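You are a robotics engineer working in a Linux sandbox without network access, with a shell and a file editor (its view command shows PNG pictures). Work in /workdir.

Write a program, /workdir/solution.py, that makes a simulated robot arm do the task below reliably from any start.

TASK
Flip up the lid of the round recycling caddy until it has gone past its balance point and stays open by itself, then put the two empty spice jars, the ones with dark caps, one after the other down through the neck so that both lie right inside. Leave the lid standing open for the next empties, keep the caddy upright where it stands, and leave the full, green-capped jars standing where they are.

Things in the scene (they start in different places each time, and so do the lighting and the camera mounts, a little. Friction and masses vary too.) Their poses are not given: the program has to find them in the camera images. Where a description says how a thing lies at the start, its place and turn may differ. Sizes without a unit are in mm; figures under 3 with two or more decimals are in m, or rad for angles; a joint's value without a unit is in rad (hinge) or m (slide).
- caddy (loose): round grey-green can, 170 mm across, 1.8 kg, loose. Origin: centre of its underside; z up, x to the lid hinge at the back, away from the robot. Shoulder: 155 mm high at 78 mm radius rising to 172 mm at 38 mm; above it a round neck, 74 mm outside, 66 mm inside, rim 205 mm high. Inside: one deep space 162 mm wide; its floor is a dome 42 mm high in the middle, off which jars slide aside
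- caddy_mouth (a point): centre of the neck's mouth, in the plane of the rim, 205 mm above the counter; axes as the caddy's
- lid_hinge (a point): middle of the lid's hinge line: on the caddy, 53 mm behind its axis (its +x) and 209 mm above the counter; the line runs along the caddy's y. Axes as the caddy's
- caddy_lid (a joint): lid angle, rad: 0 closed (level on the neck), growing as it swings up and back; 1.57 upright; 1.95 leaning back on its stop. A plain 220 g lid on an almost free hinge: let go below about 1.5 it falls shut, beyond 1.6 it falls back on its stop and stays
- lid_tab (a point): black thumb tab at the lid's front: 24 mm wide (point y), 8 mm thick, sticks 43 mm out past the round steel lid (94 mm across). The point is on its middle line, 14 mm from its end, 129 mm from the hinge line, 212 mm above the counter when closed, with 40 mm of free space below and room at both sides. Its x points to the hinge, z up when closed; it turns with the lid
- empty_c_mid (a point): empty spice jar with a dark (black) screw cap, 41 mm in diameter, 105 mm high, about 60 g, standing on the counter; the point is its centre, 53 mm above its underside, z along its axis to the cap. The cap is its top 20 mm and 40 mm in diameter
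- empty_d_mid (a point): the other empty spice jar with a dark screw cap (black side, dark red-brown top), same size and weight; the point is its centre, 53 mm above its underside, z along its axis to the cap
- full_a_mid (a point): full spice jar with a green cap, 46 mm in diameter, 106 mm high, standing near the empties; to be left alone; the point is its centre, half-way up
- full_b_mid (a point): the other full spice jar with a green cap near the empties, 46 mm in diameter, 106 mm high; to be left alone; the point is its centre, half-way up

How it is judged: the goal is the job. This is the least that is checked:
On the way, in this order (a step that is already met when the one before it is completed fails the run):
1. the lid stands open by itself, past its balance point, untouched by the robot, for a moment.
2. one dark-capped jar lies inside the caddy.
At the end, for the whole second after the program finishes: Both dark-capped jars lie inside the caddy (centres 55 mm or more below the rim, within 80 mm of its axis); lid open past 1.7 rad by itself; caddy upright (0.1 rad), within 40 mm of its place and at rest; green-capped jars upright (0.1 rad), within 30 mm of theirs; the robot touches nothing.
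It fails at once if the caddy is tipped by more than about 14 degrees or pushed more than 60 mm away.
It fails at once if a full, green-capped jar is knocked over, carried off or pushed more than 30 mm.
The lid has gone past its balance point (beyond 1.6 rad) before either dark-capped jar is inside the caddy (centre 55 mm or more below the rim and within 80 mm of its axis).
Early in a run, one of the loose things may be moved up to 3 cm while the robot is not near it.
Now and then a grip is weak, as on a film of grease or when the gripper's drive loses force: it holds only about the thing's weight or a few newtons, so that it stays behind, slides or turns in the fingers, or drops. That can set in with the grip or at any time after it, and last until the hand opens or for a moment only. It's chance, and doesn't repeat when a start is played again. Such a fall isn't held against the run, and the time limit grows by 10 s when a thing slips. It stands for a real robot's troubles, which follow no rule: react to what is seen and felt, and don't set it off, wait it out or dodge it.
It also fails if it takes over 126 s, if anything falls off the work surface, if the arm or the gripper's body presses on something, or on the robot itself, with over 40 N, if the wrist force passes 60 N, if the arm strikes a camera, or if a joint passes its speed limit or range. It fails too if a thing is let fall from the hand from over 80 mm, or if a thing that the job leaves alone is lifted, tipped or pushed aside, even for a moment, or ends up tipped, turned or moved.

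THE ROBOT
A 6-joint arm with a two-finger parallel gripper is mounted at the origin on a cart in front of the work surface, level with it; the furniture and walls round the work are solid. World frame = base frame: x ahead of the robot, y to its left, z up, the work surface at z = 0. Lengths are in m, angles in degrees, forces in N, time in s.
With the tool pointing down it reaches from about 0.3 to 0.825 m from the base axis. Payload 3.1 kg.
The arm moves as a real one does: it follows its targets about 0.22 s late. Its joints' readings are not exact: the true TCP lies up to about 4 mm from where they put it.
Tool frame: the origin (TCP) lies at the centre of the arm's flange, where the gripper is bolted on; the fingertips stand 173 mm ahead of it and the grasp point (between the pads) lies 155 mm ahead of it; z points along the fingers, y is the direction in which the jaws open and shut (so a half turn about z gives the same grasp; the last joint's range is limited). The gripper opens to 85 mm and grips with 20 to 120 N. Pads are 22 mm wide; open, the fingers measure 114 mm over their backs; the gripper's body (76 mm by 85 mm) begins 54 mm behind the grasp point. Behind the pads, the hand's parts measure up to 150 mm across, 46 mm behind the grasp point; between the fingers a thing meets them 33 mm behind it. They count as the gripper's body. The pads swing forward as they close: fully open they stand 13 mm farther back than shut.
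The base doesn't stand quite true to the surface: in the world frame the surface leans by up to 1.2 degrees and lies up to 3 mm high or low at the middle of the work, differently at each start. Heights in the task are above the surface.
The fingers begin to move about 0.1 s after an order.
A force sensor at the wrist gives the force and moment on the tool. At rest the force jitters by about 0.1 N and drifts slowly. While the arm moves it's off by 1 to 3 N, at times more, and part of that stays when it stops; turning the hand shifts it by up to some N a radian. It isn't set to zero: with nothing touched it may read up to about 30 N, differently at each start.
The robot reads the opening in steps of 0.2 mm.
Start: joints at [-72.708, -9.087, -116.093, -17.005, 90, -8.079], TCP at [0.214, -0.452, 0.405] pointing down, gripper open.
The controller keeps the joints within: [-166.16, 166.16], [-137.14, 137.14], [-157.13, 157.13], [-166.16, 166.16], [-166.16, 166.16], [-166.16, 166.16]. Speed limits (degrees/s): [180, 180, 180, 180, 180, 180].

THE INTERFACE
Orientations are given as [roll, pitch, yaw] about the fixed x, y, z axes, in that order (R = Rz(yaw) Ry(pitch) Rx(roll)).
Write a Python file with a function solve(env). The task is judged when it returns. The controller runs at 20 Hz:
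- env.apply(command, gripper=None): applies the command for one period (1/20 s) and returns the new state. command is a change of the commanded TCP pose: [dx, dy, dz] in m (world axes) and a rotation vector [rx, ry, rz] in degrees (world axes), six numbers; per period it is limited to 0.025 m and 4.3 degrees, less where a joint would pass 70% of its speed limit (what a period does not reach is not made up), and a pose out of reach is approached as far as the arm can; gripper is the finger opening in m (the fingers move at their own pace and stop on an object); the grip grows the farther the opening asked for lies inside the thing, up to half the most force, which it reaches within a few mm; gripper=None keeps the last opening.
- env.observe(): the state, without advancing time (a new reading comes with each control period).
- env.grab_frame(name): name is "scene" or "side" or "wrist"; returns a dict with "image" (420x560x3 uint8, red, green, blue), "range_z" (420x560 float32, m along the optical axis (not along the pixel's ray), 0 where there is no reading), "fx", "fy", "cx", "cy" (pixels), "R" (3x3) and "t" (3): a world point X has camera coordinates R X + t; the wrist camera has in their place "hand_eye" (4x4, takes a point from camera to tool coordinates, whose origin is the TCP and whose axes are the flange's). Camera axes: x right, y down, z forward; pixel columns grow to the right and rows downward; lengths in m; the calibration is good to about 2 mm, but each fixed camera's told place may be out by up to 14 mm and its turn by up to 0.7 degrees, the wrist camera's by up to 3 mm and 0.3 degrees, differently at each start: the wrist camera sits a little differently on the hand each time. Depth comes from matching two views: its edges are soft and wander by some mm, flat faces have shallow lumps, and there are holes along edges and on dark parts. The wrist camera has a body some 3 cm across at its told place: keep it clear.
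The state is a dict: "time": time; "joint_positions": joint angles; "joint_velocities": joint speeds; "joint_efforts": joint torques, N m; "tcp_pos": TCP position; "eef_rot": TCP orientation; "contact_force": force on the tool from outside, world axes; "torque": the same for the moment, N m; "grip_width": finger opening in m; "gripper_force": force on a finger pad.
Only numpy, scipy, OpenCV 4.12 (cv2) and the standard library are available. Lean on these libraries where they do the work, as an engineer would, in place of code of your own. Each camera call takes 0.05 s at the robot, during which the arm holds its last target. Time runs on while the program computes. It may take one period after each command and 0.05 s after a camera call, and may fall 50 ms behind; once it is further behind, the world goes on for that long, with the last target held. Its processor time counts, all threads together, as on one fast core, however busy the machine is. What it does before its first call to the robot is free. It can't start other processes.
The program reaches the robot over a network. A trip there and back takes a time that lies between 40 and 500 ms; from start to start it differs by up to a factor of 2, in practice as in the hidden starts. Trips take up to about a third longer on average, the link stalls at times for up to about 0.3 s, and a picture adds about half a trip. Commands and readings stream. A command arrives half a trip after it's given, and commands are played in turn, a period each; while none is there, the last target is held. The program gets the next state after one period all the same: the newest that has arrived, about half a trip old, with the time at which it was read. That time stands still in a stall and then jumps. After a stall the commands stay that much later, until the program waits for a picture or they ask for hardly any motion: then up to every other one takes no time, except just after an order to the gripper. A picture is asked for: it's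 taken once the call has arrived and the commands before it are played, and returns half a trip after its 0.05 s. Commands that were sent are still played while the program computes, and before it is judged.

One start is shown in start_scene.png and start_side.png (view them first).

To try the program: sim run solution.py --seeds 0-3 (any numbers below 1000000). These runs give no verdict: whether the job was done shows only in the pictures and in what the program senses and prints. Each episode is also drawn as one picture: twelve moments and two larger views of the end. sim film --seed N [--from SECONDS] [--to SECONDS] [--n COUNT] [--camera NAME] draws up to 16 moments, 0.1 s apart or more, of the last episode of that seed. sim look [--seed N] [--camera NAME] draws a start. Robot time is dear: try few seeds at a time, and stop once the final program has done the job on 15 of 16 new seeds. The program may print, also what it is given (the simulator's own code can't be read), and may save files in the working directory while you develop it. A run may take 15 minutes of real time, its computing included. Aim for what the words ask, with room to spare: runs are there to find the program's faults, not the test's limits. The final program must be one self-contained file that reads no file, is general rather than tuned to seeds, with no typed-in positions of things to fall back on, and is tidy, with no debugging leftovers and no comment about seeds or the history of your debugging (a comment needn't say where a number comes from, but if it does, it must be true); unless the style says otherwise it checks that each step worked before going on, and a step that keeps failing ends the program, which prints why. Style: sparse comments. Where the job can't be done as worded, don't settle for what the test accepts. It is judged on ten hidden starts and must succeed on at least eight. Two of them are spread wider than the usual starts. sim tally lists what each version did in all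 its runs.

View /workdir/start_scene.png

View /workdir/start_side.png

```bash
cd /workdir; ls -la; sim --help; sim run --help; sim look --help; nproc; python3 -c "import matplotlib; print(1)"
```

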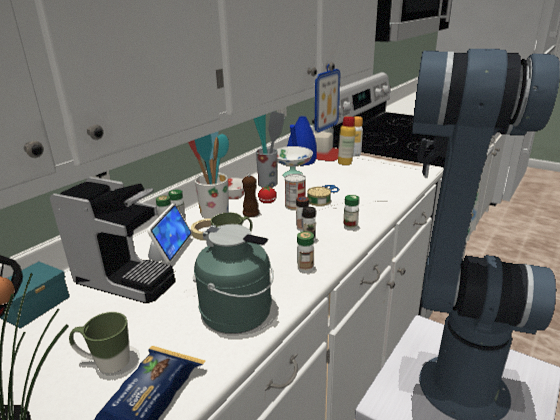

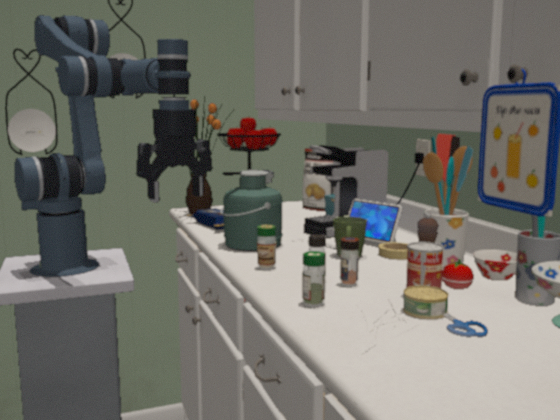

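```text
total 768
drwxr-xr-x  3 agent agent   4096 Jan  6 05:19 .
drwxr-xr-x 23 root  root    4096 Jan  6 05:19 ..
drwxr-xr-x  2 agent agent   4096 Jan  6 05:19 pics
-rw-r--r--  1 agent agent 408332 Jan  1  1970 start_scene.png
-rw-r--r--  1 agent agent 361059 Jan  1  1970 start_side.png
usage: sim [-h] {run,look,film,tally} ...

positional arguments:
  {run,look,film,tally}

options:
  -h, --help            show this help message and exit
usage: sim run [-h] [--seeds SEEDS] [--film] program

positional arguments:
  program

options:
  -h, --help     show this help message and exit
  --seeds SEEDS
  --film
usage: sim look [-h] [--seed SEED] [--camera CAMERA]

options:
  -h, --help       show this help message and exit
  --seed SEED
  --camera CAMERA
4
Traceback (most recent call last):
  File "<string>", line 1, in <module>
    import matplotlib; print(1)
    ^^^^^^^^^^^^^^^^^
ModuleNotFoundError: No module named 'matplotlib'
```

```bash
cd /workdir; for s in 0 1 2 3 4 5; do sim look --seed $s --camera scene; done; sim look --seed 0 --camera wrist; sim look --seed 0; ls pics; sim film --help
cat > cap.py <<'E'
import numpy as np, pickle, time
def solve(env):
    s=env.observe(); print(s)
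    d={'s':s}
    for n in ('scene','side','wrist'):
        d[n]=env.grab_frame(n); print(n,{k:v for k,v in d[n].items() if k not in('image','range_z')}, env.observe()['time'])
    pickle.dump(d,open('data/start_%d.pkl'%int(time.time()*10),'wb'))
E
mkdir -p data; time sim run cap.py --seeds 0-1; ls data
```

```text
picture: /workdir/pics/look_1.png
picture: /workdir/pics/look_2.png
picture: /workdir/pics/look_3.png
picture: /workdir/pics/look_4.png
picture: /workdir/pics/look_5.png
picture: /workdir/pics/look_6.png
picture: /workdir/pics/look_7.png
picture: /workdir/pics/look_8.png
look_1.png
look_2.png
look_3.png
look_4.png
look_5.png
look_6.png
look_7.png
look_8.png
usage: sim film [-h] [--seed SEED] [--from START] [--to STOP] [--n N]
                [--camera CAMERA]

options:
  -h, --help       show this help message and exit
  --seed SEED
  --from START
  --to STOP
  --n N
  --camera CAMERA
seed 0: ran (2.76 s)
  peaks (forces smoothed over 0.04 s; joint_speed as a share of its limit): {'wrist_N': 0.06, 'joint_speed': 0.0}
  printed:
    {'time': 0.0, 'joint_positions': array([ -72.61728932,   -9.08099464, -116.47699989,  -16.57416151,
             90.15824694,   -8.0789988 ]), 'joint_velocities': array([ 0.09022594, -0.10580897, -0.19635402, -0.1040808 , -0.12025011,
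           -0.01511751]), 'joint_efforts': array([-6.42427934e-02, -2.32864763e+01,  1.82675459e+01, -4.46835404e+00,
           -1.32321377e-02,  1.41530501e-02]), 'tcp_pos': array([ 0.21466339, -0.44989221,  0.39942138]), 'eef_rot': array([-179.72781635,    0.79144696,  -64.53754557]), 'contact_force': array([ 2.57070977,  4.62798321, -7.73191016]), 'torque': array([ 0.1427959 , -0.01675227,  0.03810636]), 'gripper_force': 0.0, 'grip_width': 0.08549799999999999}
    scene {'fx': 442.32145231568074, 'fy': 442.32145231568074, 'cx': 278.2901874547949, 'cy': 210.13649756536535, 'R': array([[-0.83905444, -0.54331326, -0.02825514],
           [-0.2398637 ,  0.41604429, -0.87713884],
           [ 0.48831655, -0.72918986, -0.47940494]]), 't': array([0.33164066, 0.3210359 , 0.84283511])} 0.3417
    side {'fx': 566.54821974395, 'fy': 566.54821974395, 'cx': 289.7338077477925, 'cy': 202.31360289889147, 'R': array([[ 0.9242743 , -0.38020395, -0.03408777],
           [-0.08508899, -0.1181499 , -0.98934345],
           [ 0.37212482,  0.91732522, -0.14155408]]), 't': array([-0.55519807,  0.16695666,  1.39367623])} 0.8167
    wrist {'fx': 470.03635554652226, 'fy': 470.03635554652226, 'cx': 283.6647907103423, 'cy': 207.48640582512377, 'hand_eye': array([[ 4.23038381e-04, -9.58630254e-01, -2.84653925e-01,
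             7.16275289e-02],
           [ 9.99999869e-01,  4.88032421e-04, -1.57399265e-04,
            -7.63185568e-04],
           [ 2.89808041e-04, -2.84653821e-01,  9.58630335e-01,
             2.94411640e-02],
           [ 0.00000000e+00,  0.00000000e+00,  0.00000000e+00,
             1.00000000e+00]])} 1.3167
seed 1: ran (2.83 s)
  peaks (forces smoothed over 0.04 s; joint_speed as a share of its limit): {'wrist_N': 0.03, 'joint_speed': 0.0}
  printed:
    {'time': 0.0, 'joint_positions': array([ -72.9719139 ,   -9.08065203, -116.47648428,  -16.57478722,
             90.08361692,   -8.07861966]), 'joint_velocities': array([-0.10105988, -0.02226175, -0.14223537, -0.04736742,  0.1493332 ,
            0.16117407]), 'joint_efforts': array([  0.27364389, -23.51547101,  18.24207775,  -4.45207063,
             0.04469637,   0.03322119]), 'tcp_pos': array([ 0.21180207, -0.4512378 ,  0.39942544]), 'eef_rot': array([-179.80182266,    0.80114578,  -64.89250782]), 'contact_force': array([ 0.6027311 , -4.63509982, -1.99979728]), 'torque': array([0.01431037, 0.00559993, 0.00138514]), 'gripper_force': 0.0, 'grip_width': 0.08549799999999999}
    scene {'fx': 442.32145231568074, 'fy': 442.32145231568074, 'cx': 278.2901874547949, 'cy': 210.13649756536535, 'R': array([[-0.81431431, -0.58038225,  0.00697435],
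           [-0.28277506,  0.38620115, -0.87800167],
           [ 0.50688308, -0.7169415 , -0.47860675]]), 't': array([0.37502553, 0.3286908 , 0.8363872 ])} 0.3583
    side {'fx': 566.54821974395, 'fy': 566.54821974395, 'cx': 289.7338077477925, 'cy': 202.31360289889147, 'R': array([[ 0.92668519, -0.3747886 , -0.02807237],
           [-0.09764219, -0.16795078, -0.98094778],
           [ 0.36293327,  0.91177083, -0.19223268]]), 't': array([-0.56716206,  0.13941772,  1.39528633])} 0.8333
    wrist {'fx': 470.03635554652226, 'fy': 470.03635554652226, 'cx': 283.6647907103423, 'cy': 207.48640582512377, 'hand_eye': array([[ 4.23038381e-04, -9.58630254e-01, -2.84653925e-01,
             7.16271656e-02],
           [ 9.99999869e-01,  4.88032421e-04, -1.57399265e-04,
            -7.59178873e-04],
           [ 2.89808041e-04, -2.84653821e-01,  9.58630335e-01,
             2.94399365e-02],
           [ 0.00000000e+00,  0.00000000e+00,  0.00000000e+00,
             1.00000000e+00]])} 1.3917
2 run
start_17992128046.pkl

real	0m3.288s
user	0m0.018s
sys	0m0.005s
```

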